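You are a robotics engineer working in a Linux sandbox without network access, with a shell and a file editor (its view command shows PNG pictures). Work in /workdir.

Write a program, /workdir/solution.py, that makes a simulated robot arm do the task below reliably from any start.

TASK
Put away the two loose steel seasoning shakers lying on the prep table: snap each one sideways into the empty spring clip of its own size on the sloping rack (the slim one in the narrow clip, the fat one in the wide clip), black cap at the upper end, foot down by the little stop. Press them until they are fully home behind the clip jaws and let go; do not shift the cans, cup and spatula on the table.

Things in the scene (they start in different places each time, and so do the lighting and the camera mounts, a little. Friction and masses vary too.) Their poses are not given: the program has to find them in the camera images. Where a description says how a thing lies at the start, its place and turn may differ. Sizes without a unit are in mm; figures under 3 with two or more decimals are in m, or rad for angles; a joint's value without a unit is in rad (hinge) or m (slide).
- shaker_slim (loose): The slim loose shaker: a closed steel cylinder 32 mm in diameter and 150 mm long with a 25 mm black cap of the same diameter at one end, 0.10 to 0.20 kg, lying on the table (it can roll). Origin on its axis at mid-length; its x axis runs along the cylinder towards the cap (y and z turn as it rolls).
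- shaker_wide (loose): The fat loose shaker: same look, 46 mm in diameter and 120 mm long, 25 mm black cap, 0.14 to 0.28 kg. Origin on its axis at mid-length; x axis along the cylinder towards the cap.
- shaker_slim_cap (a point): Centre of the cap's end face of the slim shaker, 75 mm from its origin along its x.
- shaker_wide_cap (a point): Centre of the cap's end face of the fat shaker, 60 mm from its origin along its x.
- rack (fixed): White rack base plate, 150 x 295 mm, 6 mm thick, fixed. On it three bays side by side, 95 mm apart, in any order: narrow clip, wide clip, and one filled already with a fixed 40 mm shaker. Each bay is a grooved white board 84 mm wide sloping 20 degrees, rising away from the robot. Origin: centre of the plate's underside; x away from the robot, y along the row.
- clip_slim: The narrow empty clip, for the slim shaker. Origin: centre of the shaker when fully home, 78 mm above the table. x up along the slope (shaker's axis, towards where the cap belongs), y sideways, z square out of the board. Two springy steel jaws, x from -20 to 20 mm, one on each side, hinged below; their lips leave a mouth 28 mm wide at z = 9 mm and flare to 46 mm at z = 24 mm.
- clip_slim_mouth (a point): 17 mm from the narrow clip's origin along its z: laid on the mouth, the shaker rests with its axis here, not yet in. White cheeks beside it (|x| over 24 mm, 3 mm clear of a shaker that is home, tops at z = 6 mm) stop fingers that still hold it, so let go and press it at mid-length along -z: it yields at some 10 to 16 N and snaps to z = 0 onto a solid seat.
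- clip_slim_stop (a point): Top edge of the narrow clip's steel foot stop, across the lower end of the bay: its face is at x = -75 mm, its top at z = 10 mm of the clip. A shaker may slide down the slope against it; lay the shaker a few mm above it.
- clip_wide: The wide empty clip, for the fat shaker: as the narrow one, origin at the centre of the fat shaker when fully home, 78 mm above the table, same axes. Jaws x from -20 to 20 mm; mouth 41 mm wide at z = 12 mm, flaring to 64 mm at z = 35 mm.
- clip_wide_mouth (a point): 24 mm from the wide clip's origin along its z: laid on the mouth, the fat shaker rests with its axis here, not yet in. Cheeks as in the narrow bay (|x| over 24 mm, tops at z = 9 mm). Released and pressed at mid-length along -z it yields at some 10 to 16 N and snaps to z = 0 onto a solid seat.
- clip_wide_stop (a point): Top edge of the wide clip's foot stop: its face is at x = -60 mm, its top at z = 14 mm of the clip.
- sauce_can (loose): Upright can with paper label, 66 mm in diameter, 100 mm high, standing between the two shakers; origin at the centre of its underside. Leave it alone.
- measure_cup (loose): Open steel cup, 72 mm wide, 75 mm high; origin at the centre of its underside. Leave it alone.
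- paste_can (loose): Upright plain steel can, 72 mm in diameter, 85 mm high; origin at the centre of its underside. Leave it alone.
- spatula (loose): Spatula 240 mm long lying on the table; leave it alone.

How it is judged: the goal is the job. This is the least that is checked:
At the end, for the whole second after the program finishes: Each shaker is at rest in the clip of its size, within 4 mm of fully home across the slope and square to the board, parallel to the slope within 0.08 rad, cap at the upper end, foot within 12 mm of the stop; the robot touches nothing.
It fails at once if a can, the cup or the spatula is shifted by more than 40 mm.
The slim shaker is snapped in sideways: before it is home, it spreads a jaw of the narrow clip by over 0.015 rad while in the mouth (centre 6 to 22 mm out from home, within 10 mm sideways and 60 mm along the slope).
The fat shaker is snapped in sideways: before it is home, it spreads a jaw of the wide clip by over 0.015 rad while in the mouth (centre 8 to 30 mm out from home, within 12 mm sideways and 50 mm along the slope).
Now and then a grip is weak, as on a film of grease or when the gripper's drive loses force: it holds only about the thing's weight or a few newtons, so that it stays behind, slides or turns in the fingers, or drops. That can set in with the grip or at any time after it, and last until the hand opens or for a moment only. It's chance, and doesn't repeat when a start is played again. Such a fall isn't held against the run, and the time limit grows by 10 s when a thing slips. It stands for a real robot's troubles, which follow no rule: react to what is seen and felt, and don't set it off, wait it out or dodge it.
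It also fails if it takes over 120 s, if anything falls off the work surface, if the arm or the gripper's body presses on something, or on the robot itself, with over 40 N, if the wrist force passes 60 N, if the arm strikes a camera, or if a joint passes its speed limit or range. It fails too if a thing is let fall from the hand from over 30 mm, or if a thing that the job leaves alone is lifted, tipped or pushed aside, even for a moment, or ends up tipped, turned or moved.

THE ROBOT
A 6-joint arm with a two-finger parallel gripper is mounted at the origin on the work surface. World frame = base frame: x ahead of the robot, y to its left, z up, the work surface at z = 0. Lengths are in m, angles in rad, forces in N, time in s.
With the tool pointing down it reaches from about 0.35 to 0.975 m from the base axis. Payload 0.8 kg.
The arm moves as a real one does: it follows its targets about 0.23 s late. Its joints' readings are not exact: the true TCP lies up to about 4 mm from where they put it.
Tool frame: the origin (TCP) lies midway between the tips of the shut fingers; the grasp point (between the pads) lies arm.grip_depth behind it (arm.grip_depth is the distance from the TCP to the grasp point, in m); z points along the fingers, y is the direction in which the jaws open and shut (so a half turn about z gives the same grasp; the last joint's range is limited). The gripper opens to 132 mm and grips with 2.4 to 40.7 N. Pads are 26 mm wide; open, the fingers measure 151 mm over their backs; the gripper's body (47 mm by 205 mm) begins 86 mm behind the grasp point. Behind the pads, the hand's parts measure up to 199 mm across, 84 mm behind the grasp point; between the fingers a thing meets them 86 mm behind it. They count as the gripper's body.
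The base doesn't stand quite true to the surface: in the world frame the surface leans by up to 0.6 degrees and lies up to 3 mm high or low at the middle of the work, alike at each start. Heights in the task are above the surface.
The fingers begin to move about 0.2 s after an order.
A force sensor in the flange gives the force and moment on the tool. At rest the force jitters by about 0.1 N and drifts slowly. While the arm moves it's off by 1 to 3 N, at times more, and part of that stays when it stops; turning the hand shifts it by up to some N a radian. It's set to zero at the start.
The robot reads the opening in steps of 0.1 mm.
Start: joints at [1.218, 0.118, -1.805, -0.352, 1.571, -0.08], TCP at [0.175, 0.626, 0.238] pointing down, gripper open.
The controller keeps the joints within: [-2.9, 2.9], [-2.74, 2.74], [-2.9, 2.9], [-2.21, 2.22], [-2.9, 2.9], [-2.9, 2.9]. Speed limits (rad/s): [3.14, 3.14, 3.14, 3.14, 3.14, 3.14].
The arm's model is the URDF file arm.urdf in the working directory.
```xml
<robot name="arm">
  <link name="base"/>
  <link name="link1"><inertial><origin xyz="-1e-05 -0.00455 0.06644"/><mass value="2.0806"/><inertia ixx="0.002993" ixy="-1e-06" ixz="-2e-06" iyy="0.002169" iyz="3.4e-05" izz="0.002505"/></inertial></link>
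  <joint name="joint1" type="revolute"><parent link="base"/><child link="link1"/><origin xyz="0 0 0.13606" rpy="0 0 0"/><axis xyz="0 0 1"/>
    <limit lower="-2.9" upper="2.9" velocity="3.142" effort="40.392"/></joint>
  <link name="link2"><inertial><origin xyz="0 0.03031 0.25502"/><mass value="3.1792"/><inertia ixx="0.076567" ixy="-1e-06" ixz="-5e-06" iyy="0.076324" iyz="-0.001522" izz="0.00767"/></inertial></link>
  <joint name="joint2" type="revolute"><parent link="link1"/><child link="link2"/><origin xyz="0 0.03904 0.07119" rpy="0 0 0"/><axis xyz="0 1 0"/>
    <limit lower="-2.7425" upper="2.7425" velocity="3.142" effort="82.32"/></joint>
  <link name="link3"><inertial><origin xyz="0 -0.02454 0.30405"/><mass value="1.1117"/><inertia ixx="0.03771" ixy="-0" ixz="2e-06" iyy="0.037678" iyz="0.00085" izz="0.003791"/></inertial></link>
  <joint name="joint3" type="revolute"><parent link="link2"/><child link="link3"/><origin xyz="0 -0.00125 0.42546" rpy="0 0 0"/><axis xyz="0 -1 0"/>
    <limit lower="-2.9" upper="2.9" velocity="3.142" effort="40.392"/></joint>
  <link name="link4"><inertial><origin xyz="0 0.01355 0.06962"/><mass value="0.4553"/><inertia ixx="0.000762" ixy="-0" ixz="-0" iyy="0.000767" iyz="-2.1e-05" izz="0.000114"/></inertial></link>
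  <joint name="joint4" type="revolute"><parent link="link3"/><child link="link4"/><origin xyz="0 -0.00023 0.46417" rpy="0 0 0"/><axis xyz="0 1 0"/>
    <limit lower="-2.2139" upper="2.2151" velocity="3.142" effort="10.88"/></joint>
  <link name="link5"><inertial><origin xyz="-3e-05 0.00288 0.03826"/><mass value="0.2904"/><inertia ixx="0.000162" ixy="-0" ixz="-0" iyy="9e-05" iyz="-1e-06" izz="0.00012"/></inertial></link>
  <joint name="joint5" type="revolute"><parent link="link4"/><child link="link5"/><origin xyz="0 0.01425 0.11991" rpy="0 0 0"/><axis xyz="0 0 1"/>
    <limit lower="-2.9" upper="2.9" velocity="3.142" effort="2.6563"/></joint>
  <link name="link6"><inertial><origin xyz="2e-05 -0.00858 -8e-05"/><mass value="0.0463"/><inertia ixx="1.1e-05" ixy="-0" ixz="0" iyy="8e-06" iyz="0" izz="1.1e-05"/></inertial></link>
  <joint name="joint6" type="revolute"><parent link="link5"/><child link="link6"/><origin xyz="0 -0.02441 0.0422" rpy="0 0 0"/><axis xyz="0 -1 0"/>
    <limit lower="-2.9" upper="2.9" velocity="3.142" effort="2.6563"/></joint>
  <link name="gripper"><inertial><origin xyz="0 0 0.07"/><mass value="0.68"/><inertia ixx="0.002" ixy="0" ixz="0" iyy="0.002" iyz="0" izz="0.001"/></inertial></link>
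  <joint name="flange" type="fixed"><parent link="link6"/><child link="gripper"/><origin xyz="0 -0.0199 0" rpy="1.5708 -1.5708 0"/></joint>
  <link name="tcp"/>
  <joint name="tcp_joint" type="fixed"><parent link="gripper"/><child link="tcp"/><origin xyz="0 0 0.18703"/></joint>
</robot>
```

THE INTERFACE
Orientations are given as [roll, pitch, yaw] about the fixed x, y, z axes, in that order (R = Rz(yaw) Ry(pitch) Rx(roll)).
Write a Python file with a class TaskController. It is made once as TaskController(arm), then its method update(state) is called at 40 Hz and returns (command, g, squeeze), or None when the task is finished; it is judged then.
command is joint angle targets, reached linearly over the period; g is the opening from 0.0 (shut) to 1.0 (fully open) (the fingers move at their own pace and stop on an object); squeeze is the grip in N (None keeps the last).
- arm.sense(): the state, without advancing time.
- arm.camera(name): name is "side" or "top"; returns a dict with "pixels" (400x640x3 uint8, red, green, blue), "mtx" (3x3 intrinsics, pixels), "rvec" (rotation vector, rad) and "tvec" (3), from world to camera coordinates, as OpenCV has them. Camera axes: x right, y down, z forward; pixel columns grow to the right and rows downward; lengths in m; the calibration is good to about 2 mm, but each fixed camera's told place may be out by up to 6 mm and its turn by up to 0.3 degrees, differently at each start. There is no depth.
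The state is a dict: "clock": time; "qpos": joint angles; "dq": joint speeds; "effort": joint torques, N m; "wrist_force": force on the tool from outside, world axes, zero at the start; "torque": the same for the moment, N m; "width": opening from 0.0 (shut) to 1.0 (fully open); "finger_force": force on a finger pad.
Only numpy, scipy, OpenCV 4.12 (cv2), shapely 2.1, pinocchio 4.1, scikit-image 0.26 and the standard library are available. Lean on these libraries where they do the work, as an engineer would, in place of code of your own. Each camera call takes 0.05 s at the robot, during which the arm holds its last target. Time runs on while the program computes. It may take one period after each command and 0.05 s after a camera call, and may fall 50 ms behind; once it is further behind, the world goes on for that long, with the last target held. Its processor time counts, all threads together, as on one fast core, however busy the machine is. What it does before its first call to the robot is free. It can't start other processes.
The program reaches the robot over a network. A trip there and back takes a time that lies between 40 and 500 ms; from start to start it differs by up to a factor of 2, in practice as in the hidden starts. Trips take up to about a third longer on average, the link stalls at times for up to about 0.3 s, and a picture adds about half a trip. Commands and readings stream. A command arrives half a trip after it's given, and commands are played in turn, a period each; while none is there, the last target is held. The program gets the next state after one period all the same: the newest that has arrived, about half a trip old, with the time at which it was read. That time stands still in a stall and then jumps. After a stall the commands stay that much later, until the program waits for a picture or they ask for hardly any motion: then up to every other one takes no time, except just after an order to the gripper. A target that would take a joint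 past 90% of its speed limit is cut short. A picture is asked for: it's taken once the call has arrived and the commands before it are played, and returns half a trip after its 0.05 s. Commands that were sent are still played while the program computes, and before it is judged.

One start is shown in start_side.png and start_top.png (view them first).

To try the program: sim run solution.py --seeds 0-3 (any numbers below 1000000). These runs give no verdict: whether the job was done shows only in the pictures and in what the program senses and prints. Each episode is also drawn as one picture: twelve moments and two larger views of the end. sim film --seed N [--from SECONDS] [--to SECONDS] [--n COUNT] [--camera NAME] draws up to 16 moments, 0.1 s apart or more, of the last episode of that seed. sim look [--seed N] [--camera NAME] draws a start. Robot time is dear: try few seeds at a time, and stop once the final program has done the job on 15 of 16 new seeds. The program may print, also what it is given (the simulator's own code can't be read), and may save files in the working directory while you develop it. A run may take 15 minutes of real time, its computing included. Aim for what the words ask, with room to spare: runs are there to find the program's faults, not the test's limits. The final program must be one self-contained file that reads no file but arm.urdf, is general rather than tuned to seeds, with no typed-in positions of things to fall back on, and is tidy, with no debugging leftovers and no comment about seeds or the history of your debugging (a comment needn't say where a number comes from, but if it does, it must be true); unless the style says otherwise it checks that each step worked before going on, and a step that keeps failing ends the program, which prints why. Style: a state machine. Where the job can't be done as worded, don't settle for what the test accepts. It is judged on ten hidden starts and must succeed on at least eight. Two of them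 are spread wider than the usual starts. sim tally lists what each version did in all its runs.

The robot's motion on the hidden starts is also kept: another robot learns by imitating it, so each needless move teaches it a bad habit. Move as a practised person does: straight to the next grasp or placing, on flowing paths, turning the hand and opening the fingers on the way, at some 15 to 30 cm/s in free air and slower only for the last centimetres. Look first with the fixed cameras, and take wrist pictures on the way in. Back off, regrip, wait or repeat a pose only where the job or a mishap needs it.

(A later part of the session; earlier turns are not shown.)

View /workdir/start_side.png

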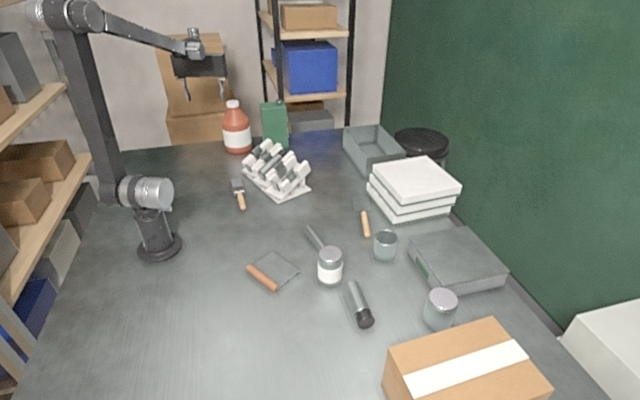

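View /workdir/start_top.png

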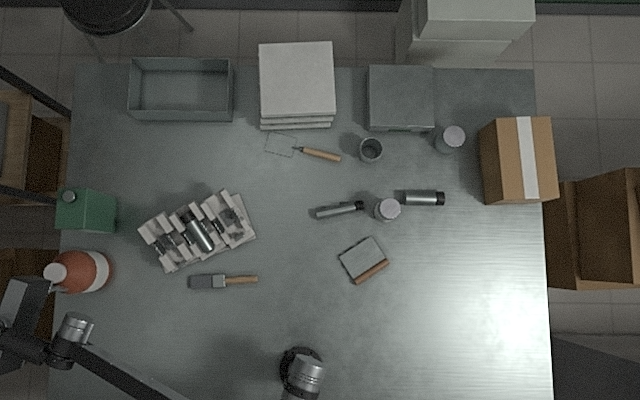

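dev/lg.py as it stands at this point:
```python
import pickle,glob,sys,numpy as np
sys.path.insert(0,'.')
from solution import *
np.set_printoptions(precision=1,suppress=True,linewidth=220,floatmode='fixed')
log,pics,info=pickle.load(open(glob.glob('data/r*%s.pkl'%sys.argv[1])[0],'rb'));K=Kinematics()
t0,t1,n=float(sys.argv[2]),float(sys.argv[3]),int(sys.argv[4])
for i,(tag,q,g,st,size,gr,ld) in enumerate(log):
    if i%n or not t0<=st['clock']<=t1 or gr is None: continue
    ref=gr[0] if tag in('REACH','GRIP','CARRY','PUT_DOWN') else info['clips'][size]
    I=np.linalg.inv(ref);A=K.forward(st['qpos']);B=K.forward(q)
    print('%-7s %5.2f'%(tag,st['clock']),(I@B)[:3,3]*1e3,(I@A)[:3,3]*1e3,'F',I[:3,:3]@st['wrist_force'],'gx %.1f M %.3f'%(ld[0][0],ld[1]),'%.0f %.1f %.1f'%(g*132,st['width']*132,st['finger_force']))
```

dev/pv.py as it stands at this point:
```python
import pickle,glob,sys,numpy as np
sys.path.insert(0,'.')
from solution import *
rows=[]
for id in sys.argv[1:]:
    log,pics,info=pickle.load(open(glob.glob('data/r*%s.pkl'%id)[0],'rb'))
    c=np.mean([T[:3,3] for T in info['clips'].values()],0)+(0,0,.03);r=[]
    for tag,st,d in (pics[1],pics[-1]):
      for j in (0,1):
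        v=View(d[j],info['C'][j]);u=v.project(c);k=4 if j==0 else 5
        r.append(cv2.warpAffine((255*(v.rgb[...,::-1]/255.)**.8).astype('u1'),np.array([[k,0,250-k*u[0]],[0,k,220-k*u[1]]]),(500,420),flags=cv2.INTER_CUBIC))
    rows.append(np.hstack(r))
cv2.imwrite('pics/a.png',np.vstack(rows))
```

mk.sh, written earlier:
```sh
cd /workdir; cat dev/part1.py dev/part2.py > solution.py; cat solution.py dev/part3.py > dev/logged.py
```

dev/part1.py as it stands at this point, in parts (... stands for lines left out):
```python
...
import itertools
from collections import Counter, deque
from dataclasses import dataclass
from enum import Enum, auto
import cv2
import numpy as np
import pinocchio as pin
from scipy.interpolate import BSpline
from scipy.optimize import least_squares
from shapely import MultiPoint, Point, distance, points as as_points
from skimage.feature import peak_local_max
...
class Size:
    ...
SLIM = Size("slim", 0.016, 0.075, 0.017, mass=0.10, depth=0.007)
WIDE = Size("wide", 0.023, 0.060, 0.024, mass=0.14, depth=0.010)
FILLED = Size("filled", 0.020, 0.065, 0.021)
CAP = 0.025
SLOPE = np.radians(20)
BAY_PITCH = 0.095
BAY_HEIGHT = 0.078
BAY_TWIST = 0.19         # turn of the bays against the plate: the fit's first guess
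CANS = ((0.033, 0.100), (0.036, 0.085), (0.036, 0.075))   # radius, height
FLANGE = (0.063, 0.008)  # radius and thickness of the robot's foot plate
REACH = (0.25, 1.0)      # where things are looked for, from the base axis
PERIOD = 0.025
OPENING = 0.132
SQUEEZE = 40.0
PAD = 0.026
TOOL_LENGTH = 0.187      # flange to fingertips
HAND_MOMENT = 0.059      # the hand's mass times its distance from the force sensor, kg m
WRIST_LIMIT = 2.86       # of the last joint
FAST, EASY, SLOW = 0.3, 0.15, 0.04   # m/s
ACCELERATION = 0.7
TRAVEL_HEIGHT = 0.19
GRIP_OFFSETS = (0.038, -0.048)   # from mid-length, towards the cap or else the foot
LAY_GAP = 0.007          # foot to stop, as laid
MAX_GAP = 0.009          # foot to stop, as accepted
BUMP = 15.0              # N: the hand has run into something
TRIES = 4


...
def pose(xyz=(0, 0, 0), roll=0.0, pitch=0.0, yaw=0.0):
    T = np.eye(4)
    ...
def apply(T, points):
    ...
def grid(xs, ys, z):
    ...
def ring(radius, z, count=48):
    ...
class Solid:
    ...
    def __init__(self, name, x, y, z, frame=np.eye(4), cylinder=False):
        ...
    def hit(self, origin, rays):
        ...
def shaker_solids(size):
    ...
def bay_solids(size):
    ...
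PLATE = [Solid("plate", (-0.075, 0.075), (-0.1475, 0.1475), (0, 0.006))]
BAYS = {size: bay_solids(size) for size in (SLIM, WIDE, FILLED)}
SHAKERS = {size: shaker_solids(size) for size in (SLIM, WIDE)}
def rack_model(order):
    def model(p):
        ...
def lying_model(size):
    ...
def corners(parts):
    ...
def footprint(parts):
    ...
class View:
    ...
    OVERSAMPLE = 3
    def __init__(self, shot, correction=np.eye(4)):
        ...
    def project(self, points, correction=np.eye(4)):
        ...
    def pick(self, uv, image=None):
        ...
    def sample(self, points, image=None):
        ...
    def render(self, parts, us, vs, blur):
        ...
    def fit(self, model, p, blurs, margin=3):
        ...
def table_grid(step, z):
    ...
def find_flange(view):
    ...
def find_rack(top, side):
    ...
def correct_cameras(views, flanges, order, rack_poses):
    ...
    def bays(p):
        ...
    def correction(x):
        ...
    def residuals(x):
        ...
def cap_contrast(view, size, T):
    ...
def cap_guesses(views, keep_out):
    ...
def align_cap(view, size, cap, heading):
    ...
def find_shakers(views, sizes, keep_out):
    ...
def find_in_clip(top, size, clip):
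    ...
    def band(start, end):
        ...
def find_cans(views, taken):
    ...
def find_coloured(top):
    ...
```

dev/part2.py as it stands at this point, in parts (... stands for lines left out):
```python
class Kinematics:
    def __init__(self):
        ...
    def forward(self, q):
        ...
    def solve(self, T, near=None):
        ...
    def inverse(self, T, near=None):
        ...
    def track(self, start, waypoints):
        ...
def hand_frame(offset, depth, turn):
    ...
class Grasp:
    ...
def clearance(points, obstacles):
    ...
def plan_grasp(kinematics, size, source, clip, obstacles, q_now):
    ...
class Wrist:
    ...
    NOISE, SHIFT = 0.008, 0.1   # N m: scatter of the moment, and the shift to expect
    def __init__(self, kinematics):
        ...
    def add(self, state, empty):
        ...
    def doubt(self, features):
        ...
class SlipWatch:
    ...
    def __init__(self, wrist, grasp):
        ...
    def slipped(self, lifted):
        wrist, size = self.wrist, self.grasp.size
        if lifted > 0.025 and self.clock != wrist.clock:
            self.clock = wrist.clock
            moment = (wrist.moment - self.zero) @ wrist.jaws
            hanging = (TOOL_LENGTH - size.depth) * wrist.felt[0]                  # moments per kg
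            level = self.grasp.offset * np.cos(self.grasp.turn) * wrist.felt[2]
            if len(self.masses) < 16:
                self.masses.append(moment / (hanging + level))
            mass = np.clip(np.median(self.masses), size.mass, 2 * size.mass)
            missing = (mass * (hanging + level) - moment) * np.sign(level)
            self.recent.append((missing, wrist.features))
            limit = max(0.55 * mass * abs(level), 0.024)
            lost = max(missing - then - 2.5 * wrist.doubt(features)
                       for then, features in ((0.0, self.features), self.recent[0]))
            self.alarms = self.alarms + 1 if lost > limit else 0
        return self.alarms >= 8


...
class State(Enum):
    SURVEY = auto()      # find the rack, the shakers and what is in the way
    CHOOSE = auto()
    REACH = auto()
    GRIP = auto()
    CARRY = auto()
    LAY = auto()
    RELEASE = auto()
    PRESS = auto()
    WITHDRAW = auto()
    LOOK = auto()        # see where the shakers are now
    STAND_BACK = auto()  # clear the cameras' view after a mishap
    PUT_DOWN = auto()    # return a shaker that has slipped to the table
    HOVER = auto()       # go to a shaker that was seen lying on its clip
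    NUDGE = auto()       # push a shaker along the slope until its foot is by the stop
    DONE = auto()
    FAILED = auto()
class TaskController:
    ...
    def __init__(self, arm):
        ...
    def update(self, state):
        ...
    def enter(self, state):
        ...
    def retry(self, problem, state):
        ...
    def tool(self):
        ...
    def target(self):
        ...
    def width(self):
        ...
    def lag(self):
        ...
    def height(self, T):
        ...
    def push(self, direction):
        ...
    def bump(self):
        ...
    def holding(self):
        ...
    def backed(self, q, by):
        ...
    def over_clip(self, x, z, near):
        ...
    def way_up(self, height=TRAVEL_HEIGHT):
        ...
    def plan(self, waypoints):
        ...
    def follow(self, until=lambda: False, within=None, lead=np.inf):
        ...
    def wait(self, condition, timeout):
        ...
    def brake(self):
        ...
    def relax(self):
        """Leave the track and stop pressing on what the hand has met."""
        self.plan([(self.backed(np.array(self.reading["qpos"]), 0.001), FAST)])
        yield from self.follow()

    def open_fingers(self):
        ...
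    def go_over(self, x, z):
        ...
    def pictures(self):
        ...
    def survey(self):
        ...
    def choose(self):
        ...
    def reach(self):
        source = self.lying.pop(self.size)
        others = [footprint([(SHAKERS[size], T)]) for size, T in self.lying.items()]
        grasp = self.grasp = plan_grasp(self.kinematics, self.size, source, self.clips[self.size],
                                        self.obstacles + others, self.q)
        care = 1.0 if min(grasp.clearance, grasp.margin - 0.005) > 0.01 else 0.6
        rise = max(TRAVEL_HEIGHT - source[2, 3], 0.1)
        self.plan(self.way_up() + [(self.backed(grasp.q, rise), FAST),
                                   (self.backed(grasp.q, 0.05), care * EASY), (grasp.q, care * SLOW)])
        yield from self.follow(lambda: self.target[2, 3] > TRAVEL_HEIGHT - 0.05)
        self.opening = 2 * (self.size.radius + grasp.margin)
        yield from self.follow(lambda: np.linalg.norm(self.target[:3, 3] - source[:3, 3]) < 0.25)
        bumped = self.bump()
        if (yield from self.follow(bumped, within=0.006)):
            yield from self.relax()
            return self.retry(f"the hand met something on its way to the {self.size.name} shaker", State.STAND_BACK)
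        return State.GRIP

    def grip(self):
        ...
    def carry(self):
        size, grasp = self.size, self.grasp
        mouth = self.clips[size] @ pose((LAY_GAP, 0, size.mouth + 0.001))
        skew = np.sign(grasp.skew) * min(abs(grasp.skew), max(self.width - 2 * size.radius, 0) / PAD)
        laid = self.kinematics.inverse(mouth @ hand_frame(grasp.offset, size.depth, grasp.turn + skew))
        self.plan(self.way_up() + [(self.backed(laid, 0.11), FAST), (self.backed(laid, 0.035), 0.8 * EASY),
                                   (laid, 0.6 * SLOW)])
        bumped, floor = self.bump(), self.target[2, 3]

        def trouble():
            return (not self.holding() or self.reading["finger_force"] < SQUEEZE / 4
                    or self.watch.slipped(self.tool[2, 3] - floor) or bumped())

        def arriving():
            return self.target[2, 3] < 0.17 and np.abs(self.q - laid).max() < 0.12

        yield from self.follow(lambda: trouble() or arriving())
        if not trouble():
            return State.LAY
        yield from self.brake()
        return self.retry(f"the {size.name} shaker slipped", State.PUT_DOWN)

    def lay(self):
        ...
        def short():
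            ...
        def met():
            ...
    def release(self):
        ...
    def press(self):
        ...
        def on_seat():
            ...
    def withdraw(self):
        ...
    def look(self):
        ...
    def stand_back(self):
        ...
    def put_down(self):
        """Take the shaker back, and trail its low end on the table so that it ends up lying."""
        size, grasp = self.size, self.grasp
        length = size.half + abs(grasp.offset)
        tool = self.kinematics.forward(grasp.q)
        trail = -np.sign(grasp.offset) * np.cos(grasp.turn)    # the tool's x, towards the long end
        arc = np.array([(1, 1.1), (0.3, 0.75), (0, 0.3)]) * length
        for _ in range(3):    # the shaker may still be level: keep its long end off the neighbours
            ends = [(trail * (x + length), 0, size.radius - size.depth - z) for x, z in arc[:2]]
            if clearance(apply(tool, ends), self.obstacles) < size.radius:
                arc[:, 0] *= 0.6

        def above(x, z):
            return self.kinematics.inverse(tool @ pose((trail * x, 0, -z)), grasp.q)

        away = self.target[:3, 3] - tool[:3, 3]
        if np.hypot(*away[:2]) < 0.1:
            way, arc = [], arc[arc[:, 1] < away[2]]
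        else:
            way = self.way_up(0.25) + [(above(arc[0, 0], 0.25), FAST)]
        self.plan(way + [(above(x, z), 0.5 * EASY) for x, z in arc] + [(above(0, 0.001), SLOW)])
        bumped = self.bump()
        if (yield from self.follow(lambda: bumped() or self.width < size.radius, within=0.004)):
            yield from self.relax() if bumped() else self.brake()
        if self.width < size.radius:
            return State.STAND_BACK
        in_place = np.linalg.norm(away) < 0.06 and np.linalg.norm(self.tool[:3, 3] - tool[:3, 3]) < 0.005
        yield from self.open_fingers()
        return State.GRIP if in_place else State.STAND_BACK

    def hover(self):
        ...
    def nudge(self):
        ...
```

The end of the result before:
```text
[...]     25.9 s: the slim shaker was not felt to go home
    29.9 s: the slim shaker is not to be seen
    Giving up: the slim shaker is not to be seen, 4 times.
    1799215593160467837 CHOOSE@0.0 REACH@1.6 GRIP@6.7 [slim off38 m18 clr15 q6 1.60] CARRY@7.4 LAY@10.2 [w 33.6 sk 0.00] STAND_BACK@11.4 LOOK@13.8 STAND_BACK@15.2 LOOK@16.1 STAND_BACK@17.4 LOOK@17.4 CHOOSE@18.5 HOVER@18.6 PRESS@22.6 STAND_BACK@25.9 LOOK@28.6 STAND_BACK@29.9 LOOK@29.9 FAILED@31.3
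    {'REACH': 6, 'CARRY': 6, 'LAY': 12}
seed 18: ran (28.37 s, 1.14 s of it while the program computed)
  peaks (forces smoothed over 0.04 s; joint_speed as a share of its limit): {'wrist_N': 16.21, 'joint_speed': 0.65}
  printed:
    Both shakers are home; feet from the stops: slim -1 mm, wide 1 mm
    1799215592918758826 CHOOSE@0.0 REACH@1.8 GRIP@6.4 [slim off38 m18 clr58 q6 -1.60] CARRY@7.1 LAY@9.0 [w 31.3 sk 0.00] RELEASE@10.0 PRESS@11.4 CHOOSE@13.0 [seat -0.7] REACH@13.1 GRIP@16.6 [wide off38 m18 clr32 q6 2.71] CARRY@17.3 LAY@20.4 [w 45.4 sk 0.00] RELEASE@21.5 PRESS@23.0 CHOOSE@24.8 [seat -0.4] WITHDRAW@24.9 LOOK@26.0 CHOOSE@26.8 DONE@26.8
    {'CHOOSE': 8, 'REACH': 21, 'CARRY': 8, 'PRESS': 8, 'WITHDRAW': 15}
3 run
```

```bash
cd /workdir; sim film --seed 14 --from 8.2 --to 10 --n 12 --camera side; sim film --seed 15 --from 7.6 --to 12 --n 16 --camera side; sim film --seed 17 --from 9 --to 12 --n 12 --camera side; python dev/lg.py 257680 7.4 11.5 5; echo; python dev/lg.py 467837 9.2 11.6 5; python dev/pv.py 257680 467837
```

View /workdir/pics/a.png

```text
picture: /workdir/pics/part_2_14.png
picture: /workdir/pics/part_3_15.png
picture: /workdir/pics/part_4_17.png
CARRY    7.47 [ 59.0  48.4 160.5] [32.5 -1.5 16.8] F [ 0.7 -1.8 -1.7] gx 0.0 M 0.045 0 45.4 39.7
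CARRY    7.61 [ 68.0  82.5 170.1] [34.3 -1.4 37.7] F [ 0.8 -2.1 -1.5] gx 0.1 M 0.053 0 45.4 39.7
CARRY    7.72 [ 74.9 118.7 175.6] [35.2 -1.4 57.8] F [ 1.0 -2.5 -2.3] gx 0.2 M 0.051 0 45.4 39.7
CARRY    7.86 [ 79.2 155.8 178.6] [36.5 -1.3 83.7] F [ 1.9 -3.6 -1.4] gx 0.2 M 0.049 0 45.4 40.0
CARRY    7.98 [ 80.9 193.1 180.1] [ 41.2  -0.5 110.0] F [ 0.7 -3.8 -2.2] gx 0.0 M 0.042 0 45.4 40.0
CARRY    8.08 [ 80.5 229.9 180.0] [ 46.8  16.2 129.1] F [ 0.4 -1.6 -0.8] gx -0.1 M 0.035 0 45.4 40.0
CARRY    8.24 [ 78.6 265.3 177.2] [ 57.0  49.9 151.6] F [ 0.3 -2.4 -0.9] gx -0.2 M 0.024 0 46.0 40.0
CARRY    8.36 [ 76.8 297.4 168.9] [ 65.3  80.0 163.3] F [-0.4 -2.1 -0.7] gx -0.5 M -0.031 0 45.9 40.0
CARRY    8.48 [ 81.4 312.9 148.0] [ 70.3 116.2 167.9] F [ 1.8 -3.0 -1.4] gx -0.9 M -0.050 0 45.7 40.0
CARRY    8.61 [ 85.7 314.6 134.3] [ 75.6 153.6 173.4] F [ 0.5 -1.1 -0.5] gx -1.3 M 0.001 0 45.7 40.0
PUT_DOWN  8.72 [ 85.3 314.5 135.5] [ 76.2 187.5 173.1] F [ 1.3 -1.4 -1.5] gx -1.5 M -0.078 0 45.3 40.0
PUT_DOWN  8.87 [ 81.8 313.1 146.9] [ 78.9 227.2 175.2] F [ 1.5 -2.1  0.3] gx -2.1 M -0.137 0 45.3 40.0
PUT_DOWN  8.97 [ 75.8 310.6 166.0] [ 76.8 255.3 170.6] F [ 1.1 -1.2 -0.3] gx -2.4 M -0.079 0 45.3 40.0
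PUT_DOWN  9.11 [ 68.3 307.5 189.1] [ 82.2 288.4 167.3] F [-4.8 -2.7 12.5] gx -3.2 M -0.080 0 45.3 40.0
PUT_DOWN  9.22 [ 71.3 304.8 185.4] [ 90.8 307.6 170.3] F [-11.6  -6.7  23.0] gx -3.5 M -0.411 0 45.3 40.1
PUT_DOWN  9.35 [ 79.2 297.2 175.1] [ 95.3 312.9 172.2] F [-9.5 -7.1 21.1] gx -3.5 M -0.717 0 45.3 40.2
PUT_DOWN  9.48 [ 83.6 292.6 169.2] [ 95.3 313.6 172.1] F [-8.6 -6.9 20.9] gx -3.7 M -0.708 0 45.3 40.2
PUT_DOWN  9.60 [ 84.0 292.3 168.8] [ 89.2 313.6 170.5] F [-2.1 -3.2  9.7] gx -3.6 M -0.270 82 45.3 40.0
PUT_DOWN  9.73 [ 84.0 292.3 168.8] [ 70.9 307.9 160.4] F [ 0.2 -1.8 -3.4] gx -3.7 M -0.033 82 45.3 39.9
PUT_DOWN  9.86 [ 84.0 292.3 168.8] [ 71.4 311.7 182.0] F [ 1.5 -0.3  2.9] gx -3.7 M -0.118 82 45.3 39.9
PUT_DOWN  9.97 [ 84.0 292.3 168.8] [ 68.1 307.9 175.7] F [ 0.1  0.1 -2.2] gx -3.2 M -0.135 82 45.3 39.9
PUT_DOWN 10.12 [ 84.0 292.3 168.8] [ 80.5 298.8 180.1] F [ 0.8 -1.0  1.4] gx -3.5 M -0.131 82 45.3 39.9
PUT_DOWN 10.23 [ 84.0 292.3 168.8] [ 83.9 290.3 171.7] F [ 0.2 -2.4 -1.1] gx -3.1 M -0.132 82 45.3 39.9
PUT_DOWN 10.37 [ 84.0 292.3 168.8] [ 88.2 289.8 174.9] F [ 1.0 -1.6  2.2] gx -3.5 M -0.079 82 61.2 0.0
STAND_BACK 10.48 [ 48.1 -18.1 103.6] [ 49.8 -21.4 104.9] F [ 0.4 -2.2  0.6] gx -3.4 M -0.002 82 79.2 0.0
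STAND_BACK 10.60 [ 46.8 -10.3 104.4] [ 50.1 -19.7 105.2] F [ 1.0 -1.7  1.6] gx -3.5 M 0.015 82 81.7 0.0
STAND_BACK 10.72 [ 43.7   6.5 106.3] [ 49.1 -18.2 104.3] F [ 0.9 -1.3  0.8] gx -3.4 M 0.006 82 82.0 0.0
STAND_BACK 10.86 [ 37.4  34.9 110.0] [ 48.5 -18.1 103.9] F [ 0.7 -2.1  0.8] gx -3.4 M 0.006 82 82.0 0.0
STAND_BACK 10.98 [ 27.5  70.1 115.7] [ 48.3 -17.2 103.9] F [ 0.6 -1.3  0.7] gx -3.4 M 0.015 82 82.0 0.0
STAND_BACK 11.09 [ 15.4 105.0 122.5] [ 46.5 -15.3 103.1] F [ 0.3 -1.6  0.9] gx -3.3 M 0.013 82 82.0 0.0
STAND_BACK 11.23 [  1.2 138.8 130.4] [ 41.4 -10.7 101.1] F [ 1.5 -3.4  1.4] gx -3.2 M 0.009 82 82.0 0.0
STAND_BACK 11.37 [-15.0 171.4 139.3] [ 37.0  19.1 104.9] F [ 0.5 -2.9  0.6] gx -3.3 M 0.007 82 82.0 0.0
STAND_BACK 11.47 [-33.0 202.7 149.2] [ 32.2  44.3 109.2] F [ 1.7 -2.5  0.5] gx -2.9 M 0.006 82 82.0 0.0

CARRY    9.31 [-263.7  -15.4  192.6] [-92.0   4.7 170.9] F [ 1.5  3.4 -1.9] gx -0.2 M 0.046 0 31.6 39.1
CARRY    9.44 [-298.2  -28.5  191.7] [-130.3    3.6  176.1] F [ 2.9  3.9 -0.7] gx -0.5 M 0.042 0 31.6 39.1
CARRY    9.56 [-331.4  -43.5  189.7] [-164.3    0.1  178.8] F [ 3.0  4.1 -0.4] gx -0.7 M 0.035 0 31.6 39.1
CARRY    9.69 [-362.7  -60.0  186.4] [-202.9   -6.7  180.5] F [ 1.7  3.1 -0.1] gx -1.0 M 0.025 0 31.6 40.0
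CARRY    9.82 [-392.0  -77.3  181.2] [-238.6  -15.8  181.1] F [ 1.8  3.5 -1.4] gx -1.3 M 0.017 0 31.6 40.0
CARRY    9.93 [-418.7  -94.0  173.1] [-271.2  -26.6  180.8] F [0.5 3.6 0.2] gx -1.6 M -0.002 0 32.3 40.0
CARRY   10.05 [-439.0 -103.7  156.4] [-302.7  -39.6  179.4] F [-1.3  0.6 -0.9] gx -1.8 M -0.075 0 31.9 40.0
CARRY   10.19 [-445.8 -100.2  135.1] [-339.2  -57.2  176.1] F [-0.7  1.4  0.1] gx -2.3 M -0.109 0 32.2 40.0
LAY     10.31 [46.2 -0.2 44.3] [  5.6 -66.1 116.2] F [ 0.1 -2.9 -0.8] gx -2.6 M -0.060 0 36.6 40.0
LAY     10.43 [45.8 -0.1 32.3] [ 20.9 -38.5 104.8] F [ 1.0 -1.5  0.7] gx -2.7 M -0.051 0 42.4 40.0
LAY     10.57 [45.5 -0.1 23.7] [ 37.8 -25.3  93.2] F [ 3.3 -5.1  5.9] gx -3.0 M 0.060 0 43.5 40.0
LAY     10.68 [45.3 -0.0 17.5] [ 47.8 -19.9  81.3] F [ 4.4 -5.0  7.9] gx -3.1 M 0.340 0 44.0 40.0
LAY     10.82 [45.1 -0.0 13.1] [ 57.2 -11.7  66.0] F [ 7.8 -2.4  7.8] gx -3.2 M 0.720 0 41.8 40.0
LAY     10.94 [45.0 -0.0 11.1] [35.8  6.4 34.8] F [-1.9 -0.1 -2.2] gx -3.3 M 0.470 0 6.0 0.0
LAY     11.06 [45.0 -0.0 11.0] [45.9  2.1 31.8] F [ 3.7 -0.5  2.6] gx -3.5 M 0.041 0 0.4 40.0
LAY     11.19 [45.0 -0.0 11.0] [39.4 -3.5 18.9] F [ 1.0 -1.5 -0.3] gx -3.0 M -0.049 0 0.4 40.0
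LAY     11.32 [45.0 -0.0 11.0] [42.5 -2.4 15.3] F [ 1.1 -1.2  0.6] gx -3.6 M -0.065 0 0.4 40.0
STAND_BACK 11.41 [45.1 -0.0 13.0] [43.3 -1.0 13.0] F [ 1.1 -1.7  0.4] gx -3.2 M -0.048 0 0.4 0.0
STAND_BACK 11.57 [45.4 -0.1 25.0] [44.6  0.1 11.6] F [ 1.3 -1.1  0.7] gx -3.3 M -0.009 0 0.4 40.0
```

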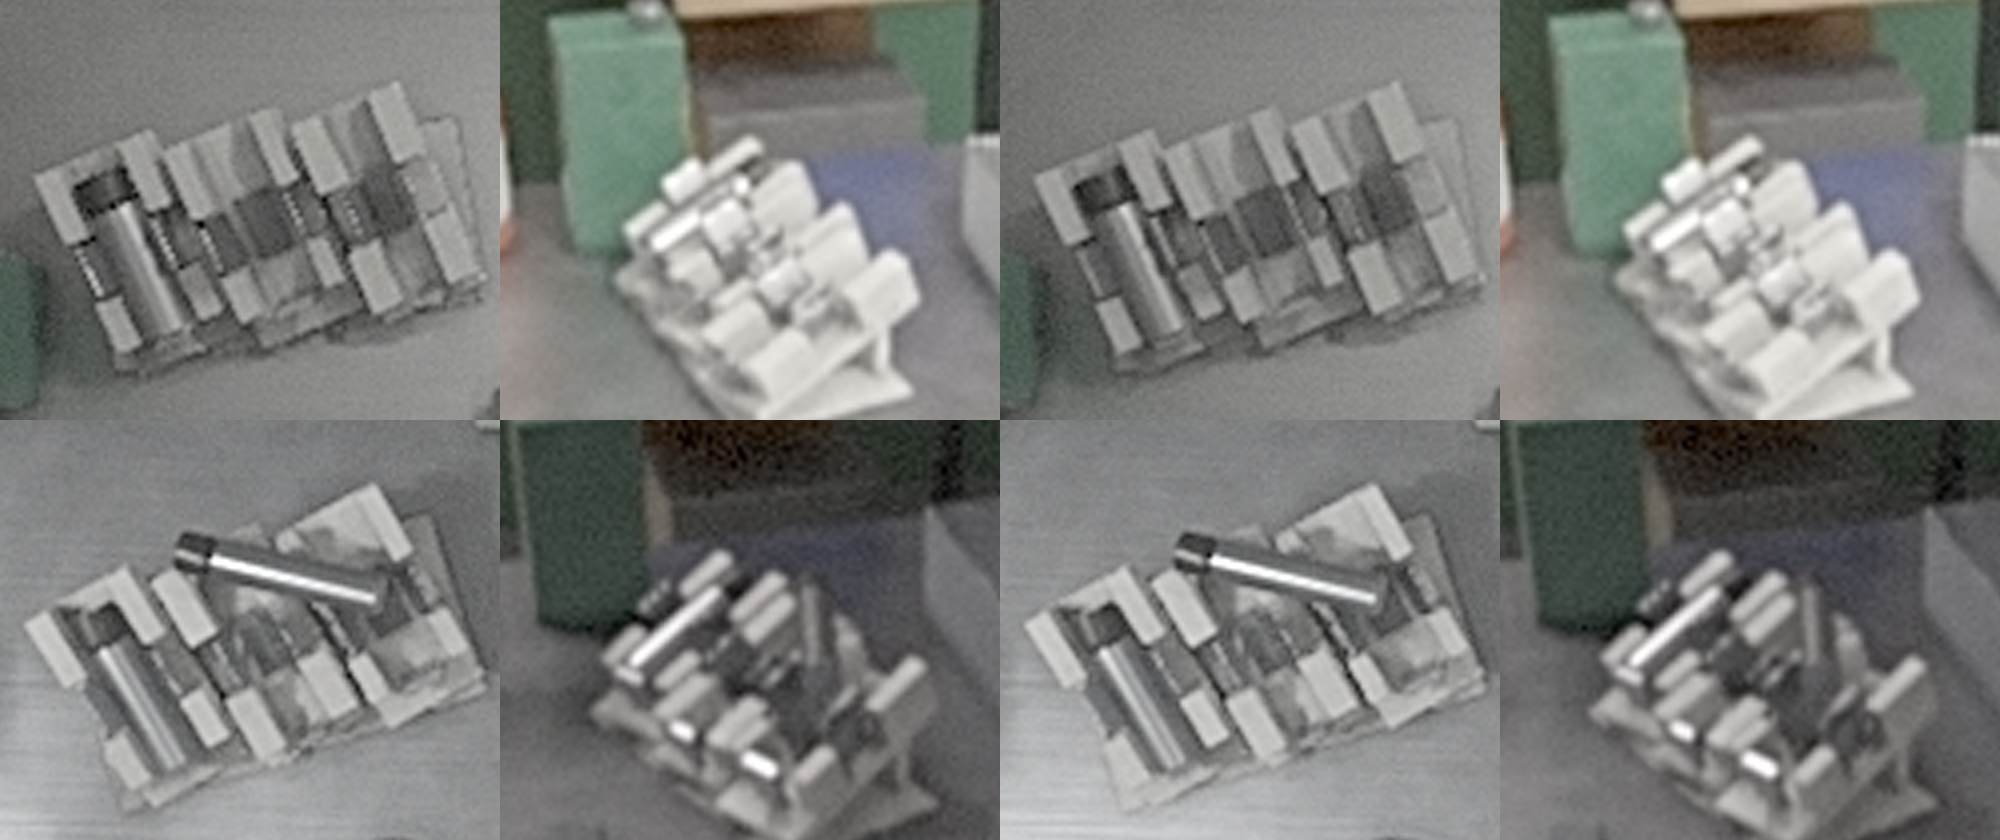

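```bash
cd /workdir/dev; python - <<'E'
s=open('part1.py').read()
s=s.replace("TRAVEL_HEIGHT = 0.19\n","TRAVEL_HEIGHT = 0.19     # of the empty fingertips\nCARRY_HEIGHT = 0.25      # a shaker that has swung down still clears the cans and the rack\n")
open('part1.py','w').write(s)
s=open('part2.py').read()
s=s.replace('''        self.plan(self.way_up() + [(self.backed(laid, 0.11), FAST), (self.backed(laid, 0.035), 0.8 * EASY),
                                   (laid, 0.6 * SLOW)])''','''        self.plan(self.way_up(CARRY_HEIGHT) + [(self.backed(laid, 0.16), 0.8 * FAST),
                                               (self.backed(laid, 0.035), 0.7 * EASY), (laid, 0.6 * SLOW)])''')
s=s.replace("return self.target[2, 3] < 0.17 and np.abs(self.q - laid).max() < 0.12","return np.linalg.norm(self.target[:3, 3] - end) < 0.02")
s=s.replace("bumped, floor = self.bump(), self.target[2, 3]","bumped, floor, end = self.bump(), self.target[2, 3], self.kinematics.forward(laid)[:3, 3]")
s=s.replace("self.way_up(0.25) + [(above(arc[0, 0], 0.25), FAST)]","self.way_up(CARRY_HEIGHT) + [(above(arc[0, 0], CARRY_HEIGHT), FAST)]")
s=s.replace('''        bumped = self.bump()
        if (yield from self.follow(lambda: bumped() or self.width < size.radius, within=0.004)):
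            yield from self.relax() if bumped() else self.brake()
        if self.width < size.radius:
            return State.STAND_BACK
''','''
        def lost():
            return self.width < size.radius

        yield from self.follow(lambda: lost() or np.linalg.norm(self.target[:3, 3] - tool[:3, 3]) < length)
        bumped = self.bump()
        if (yield from self.follow(lambda: lost() or bumped(), within=0.004)):
            yield from self.brake() if lost() else self.relax()
        if lost():
            return State.STAND_BACK
''')
s=s.replace("0.001), FAST)])","0.001), EASY)])").replace("self.alarms >= 8","self.alarms >= 6")
open('part2.py','w').write(s)
E
sh mk.sh; cd ..; python - <<'E'
import pickle,glob,cv2,numpy as np
log,pics,info=pickle.load(open(glob.glob('data/r*257680.pkl')[0],'rb'));cv2.imwrite('pics/a.png',np.hstack([d['pixels'][...,::-1] for d in pics[-1][2]]))
E
sim run dev/logged.py --seeds 20-35 | grep -v -e drawn -e printed -e "{'[A-Z]" | sed 's/peaks (forces.*limit)//; s/CHOOSE@[0-9.]* //g'
```

View /workdir/pics/a.png

```text
seed 20: ran (31.64 s, 1.02 s of it while the program computed)
  : {'wrist_N': 13.69, 'joint_speed': 0.54}
    Both shakers are home; feet from the stops: slim 1 mm, wide 0 mm
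    1799215703202457126 REACH@1.8 GRIP@6.2 [wide off38 m18 clr116 q6 1.47] CARRY@6.9 LAY@9.7 [w 45.7 sk 0.00] RELEASE@10.6 PRESS@12.1 [seat 0.1] REACH@14.1 GRIP@18.3 [slim off38 m21 clr23 q6 2.86] CARRY@19.0 LAY@24.2 [w 34.4 sk 0.21] RELEASE@25.0 PRESS@26.4 [seat 0.2] WITHDRAW@28.1 LOOK@29.2 DONE@30.1
seed 21: ran (35.36 s, 0.96 s of it while the program computed)
  : {'wrist_N': 14.64, 'joint_speed': 0.19}
    Both shakers are home; feet from the stops: slim 0 mm, wide 1 mm
    1799215703202479136 REACH@1.9 GRIP@6.8 [slim off38 m18 clr37 q6 -0.02] CARRY@7.6 LAY@10.8 [w 31.3 sk 0.00] RELEASE@11.7 PRESS@13.2 [seat -0.6] REACH@15.3 GRIP@19.8 [wide off38 m18 clr80 q6 -0.12] CARRY@20.6 LAY@26.2 [w 45.3 sk 0.00] RELEASE@27.2 PRESS@28.8 [seat 0.2] WITHDRAW@31.2 LOOK@32.5 DONE@33.7
seed 22: ran (33.48 s, 1.34 s of it while the program computed)
  : {'wrist_N': 16.18, 'joint_speed': 0.57}
    7.6 s: the slim shaker slipped
    Both shakers are home; feet from the stops: slim 0 mm, wide 1 mm
    1799215703202518505 REACH@2.0 GRIP@6.5 [slim off38 m18 clr23 q6 0.30] CARRY@7.1 PUT_DOWN@7.6 GRIP@9.5 [slim off38 m18 clr23 q6 0.30] CARRY@10.2 LAY@13.7 [w 31.3 sk 0.00] RELEASE@14.7 PRESS@16.1 [seat -0.6] REACH@17.7 GRIP@21.4 [wide off38 m18 clr38 q6 -0.04] CARRY@22.1 LAY@25.7 [w 45.3 sk 0.00] RELEASE@26.5 PRESS@28.0 [seat -0.7] WITHDRAW@30.0 LOOK@31.1 DONE@31.9
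seed 23: ran (32.2 s, 1.25 s of it while the program computed)
  : {'wrist_N': 13.5, 'joint_speed': 0.25}
    Both shakers are home; feet from the stops: slim -1 mm, wide 1 mm
    1799215703202785939 REACH@1.9 GRIP@6.5 [slim off-48 m18 clr66 q6 0.75] CARRY@7.3 LAY@10.5 [w 31.5 sk 0.00] RELEASE@11.4 PRESS@12.7 [seat -1.0] REACH@14.5 GRIP@18.6 [wide off38 m18 clr92 q6 1.21] CARRY@19.3 LAY@24.6 [w 45.4 sk 0.00] RELEASE@25.4 PRESS@26.9 [seat -0.2] WITHDRAW@28.8 LOOK@29.9 DONE@30.7
seed 24: ran (32.97 s, 1.4 s of it while the program computed)
  : {'wrist_N': 16.07, 'joint_speed': 0.59}
    Both shakers are home; feet from the stops: slim 1 mm, wide 1 mm
    1799215732721975091 REACH@2.2 GRIP@6.8 [wide off38 m18 clr17 q6 0.08] CARRY@7.5 LAY@11.0 [w 45.4 sk 0.00] RELEASE@11.9 PRESS@13.4 [seat -1.6] REACH@15.6 GRIP@19.6 [slim off38 m18 clr61 q6 2.54] CARRY@20.3 LAY@25.0 [w 31.3 sk 0.00] RELEASE@26.1 PRESS@27.6 [seat -1.1] WITHDRAW@29.3 LOOK@30.5 DONE@31.4
seed 25: ran (36.03 s, 1.32 s of it while the program computed)
  : {'wrist_N': 22.9, 'joint_speed': 0.5}
    Both shakers are home; feet from the stops: slim -1 mm, wide -2 mm
    1799215733251482551 REACH@2.3 GRIP@7.0 [slim off38 m18 clr66 q6 -2.20] CARRY@7.7 LAY@11.3 [w 31.5 sk 0.00] RELEASE@12.3 PRESS@13.8 [seat 4.9] REACH@16.0 GRIP@20.8 [wide off38 m18 clr85 q6 -1.12] CARRY@21.6 LAY@27.0 [w 45.6 sk 0.00] RELEASE@28.0 PRESS@29.6 [seat 0.1] WITHDRAW@32.0 LOOK@33.2 DONE@34.4
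seed 26: ran (35.53 s, 1.03 s of it while the program computed)
  : {'wrist_N': 15.25, 'joint_speed': 0.34}
    Both shakers are home; feet from the stops: slim 1 mm, wide 2 mm
    1799215735355014049 REACH@1.9 GRIP@7.2 [slim off38 m18 clr11 q6 1.14] CARRY@7.9 LAY@12.3 [w 31.5 sk 0.00] RELEASE@13.2 PRESS@14.7 [seat -0.0] REACH@16.4 GRIP@20.9 [wide off38 m18 clr24 q6 -1.74] CARRY@21.7 LAY@26.8 [w 45.9 sk 0.00] RELEASE@27.9 PRESS@29.4 [seat 0.3] WITHDRAW@31.7 LOOK@32.9 DONE@33.9
seed 27: ran (9.52 s, 4.56 s of it while the program computed)
  : {'wrist_N': 0.6, 'joint_speed': 0.01}
    1.9 s: the two shakers were not found
    3.8 s: the two shakers were not found
    5.9 s: the two shakers were not found
    Giving up: the two shakers were not found, 4 times.
    1799215740377292230 SURVEY@1.9 SURVEY@3.8 SURVEY@5.9 FAILED@8.0
    {}
seed 28: ran (31.89 s, 0.89 s of it while the program computed)
  : {'wrist_N': 14.51, 'joint_speed': 0.3}
    Both shakers are home; feet from the stops: slim -1 mm, wide 0 mm
    1799215754140822318 REACH@1.7 GRIP@6.4 [wide off38 m18 clr10 q6 -0.37] CARRY@7.1 LAY@10.5 [w 45.3 sk 0.00] RELEASE@11.3 PRESS@12.8 [seat -0.2] REACH@14.8 GRIP@19.2 [slim off38 m18 clr20 q6 0.96] CARRY@19.9 LAY@24.2 [w 31.3 sk 0.00] RELEASE@25.1 PRESS@26.5 [seat -0.3] WITHDRAW@28.2 LOOK@29.4 DONE@30.3
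seed 29: ran (33.96 s, 0.93 s of it while the program computed)
  : {'wrist_N': 17.0, 'joint_speed': 0.58}
    Both shakers are home; feet from the stops: slim 0 mm, wide -1 mm
    1799215766750789087 REACH@1.9 GRIP@6.6 [wide off-48 m18 clr30 q6 -0.09] CARRY@7.5 LAY@10.7 [w 45.3 sk 0.00] RELEASE@11.9 PRESS@13.6 [seat 0.0] REACH@16.0 GRIP@19.9 [slim off-48 m18 clr20 q6 -1.22] CARRY@20.7 LAY@24.9 [w 31.5 sk 0.00] RELEASE@26.1 PRESS@27.6 [seat -1.2] WITHDRAW@29.7 LOOK@31.1 DONE@32.3
seed 30: ran (32.12 s, 1.06 s of it while the program computed)
  : {'wrist_N': 21.17, 'joint_speed': 0.56}
    Both shakers are home; feet from the stops: slim -1 mm, wide -1 mm
    1799215768237871438 REACH@1.7 GRIP@5.6 [slim off38 m18 clr78 q6 -2.00] CARRY@6.2 LAY@9.4 [w 31.3 sk 0.00] RELEASE@10.2 PRESS@11.6 [seat 4.6] REACH@13.2 GRIP@18.1 [wide off38 m18 clr14 q6 0.52] CARRY@18.9 LAY@24.5 [w 45.4 sk 0.00] RELEASE@25.4 PRESS@26.8 [seat 0.8] WITHDRAW@28.7 LOOK@29.8 DONE@30.6
seed 31: ran (31.86 s, 0.82 s of it while the program computed)
  : {'wrist_N': 15.82, 'joint_speed': 0.5}
    Both shakers are home; feet from the stops: slim -1 mm, wide -1 mm
    1799215771589603142 REACH@1.5 GRIP@6.4 [slim off38 m19 clr62 q6 -2.86] CARRY@7.1 LAY@10.9 [w 31.6 sk -0.05] RELEASE@11.9 PRESS@13.4 [seat 0.3] REACH@15.0 GRIP@19.3 [wide off38 m18 clr147 q6 0.85] CARRY@19.9 LAY@24.3 [w 45.3 sk 0.00] RELEASE@25.1 PRESS@26.6 [seat -0.2] WITHDRAW@28.4 LOOK@29.6 DONE@30.4
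seed 32: ran (33.9 s, 1.02 s of it while the program computed)
  : {'wrist_N': 14.5, 'joint_speed': 0.28}
    Both shakers are home; feet from the stops: slim -2 mm, wide -2 mm
    1799215785721004375 REACH@1.7 GRIP@6.9 [wide off38 m18 clr16 q6 1.07] CARRY@7.6 LAY@11.9 [w 45.4 sk 0.00] RELEASE@12.8 PRESS@14.3 [seat 0.4] REACH@16.2 GRIP@20.8 [slim off38 m18 clr96 q6 -1.30] CARRY@21.5 LAY@26.1 [w 31.3 sk 0.00] RELEASE@27.0 PRESS@28.4 [seat -0.0] WITHDRAW@30.3 LOOK@31.5 DONE@32.4
seed 33: ran (30.19 s, 1.26 s of it while the program computed)
  : {'wrist_N': 21.53, 'joint_speed': 0.35}
    Both shakers are home; feet from the stops: slim -2 mm, wide -1 mm
    1799215801574435419 REACH@2.0 GRIP@6.3 [wide off38 m18 clr53 q6 -1.01] CARRY@7.0 LAY@9.8 [w 45.6 sk 0.00] RELEASE@10.8 PRESS@12.3 [seat -0.5] REACH@14.3 GRIP@18.2 [slim off-48 m18 clr28 q6 -0.56] CARRY@18.9 LAY@22.4 [w 31.3 sk 0.00] RELEASE@23.3 PRESS@24.7 [seat -0.6] WITHDRAW@26.5 LOOK@27.7 DONE@28.6
seed 34: ran (30.48 s, 1.02 s of it while the program computed)
  : {'wrist_N': 18.21, 'joint_speed': 0.4}
    Both shakers are home; feet from the stops: slim -1 mm, wide 1 mm
    1799215803431973108 REACH@1.7 GRIP@5.8 [wide off38 m18 clr30 q6 -0.17] CARRY@6.5 LAY@9.1 [w 45.3 sk 0.00] RELEASE@10.0 PRESS@11.5 [seat -0.3] REACH@13.4 GRIP@17.6 [slim off38 m18 clr127 q6 1.74] CARRY@18.2 LAY@23.1 [w 31.3 sk 0.00] RELEASE@23.9 PRESS@25.4 [seat -0.0] WITHDRAW@26.9 LOOK@28.1 DONE@28.9
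seed 35: ran (36.65 s, 1.19 s of it while the program computed)
  : {'wrist_N': 21.09, 'joint_speed': 0.53}
    Both shakers are home; feet from the stops: slim 0 mm, wide 0 mm
    1799215805078955230 REACH@2.2 GRIP@7.6 [wide off38 m18 clr15 q6 1.00] CARRY@8.4 LAY@12.6 [w 45.3 sk 0.00] RELEASE@13.7 PRESS@15.2 [seat 0.6] REACH@17.8 GRIP@22.4 [slim off38 m18 clr12 q6 -1.12] CARRY@23.2 LAY@27.7 [w 31.3 sk 0.00] RELEASE@28.9 PRESS@30.5 [seat 0.6] WITHDRAW@32.4 LOOK@33.7 DONE@34.9
16 run
```

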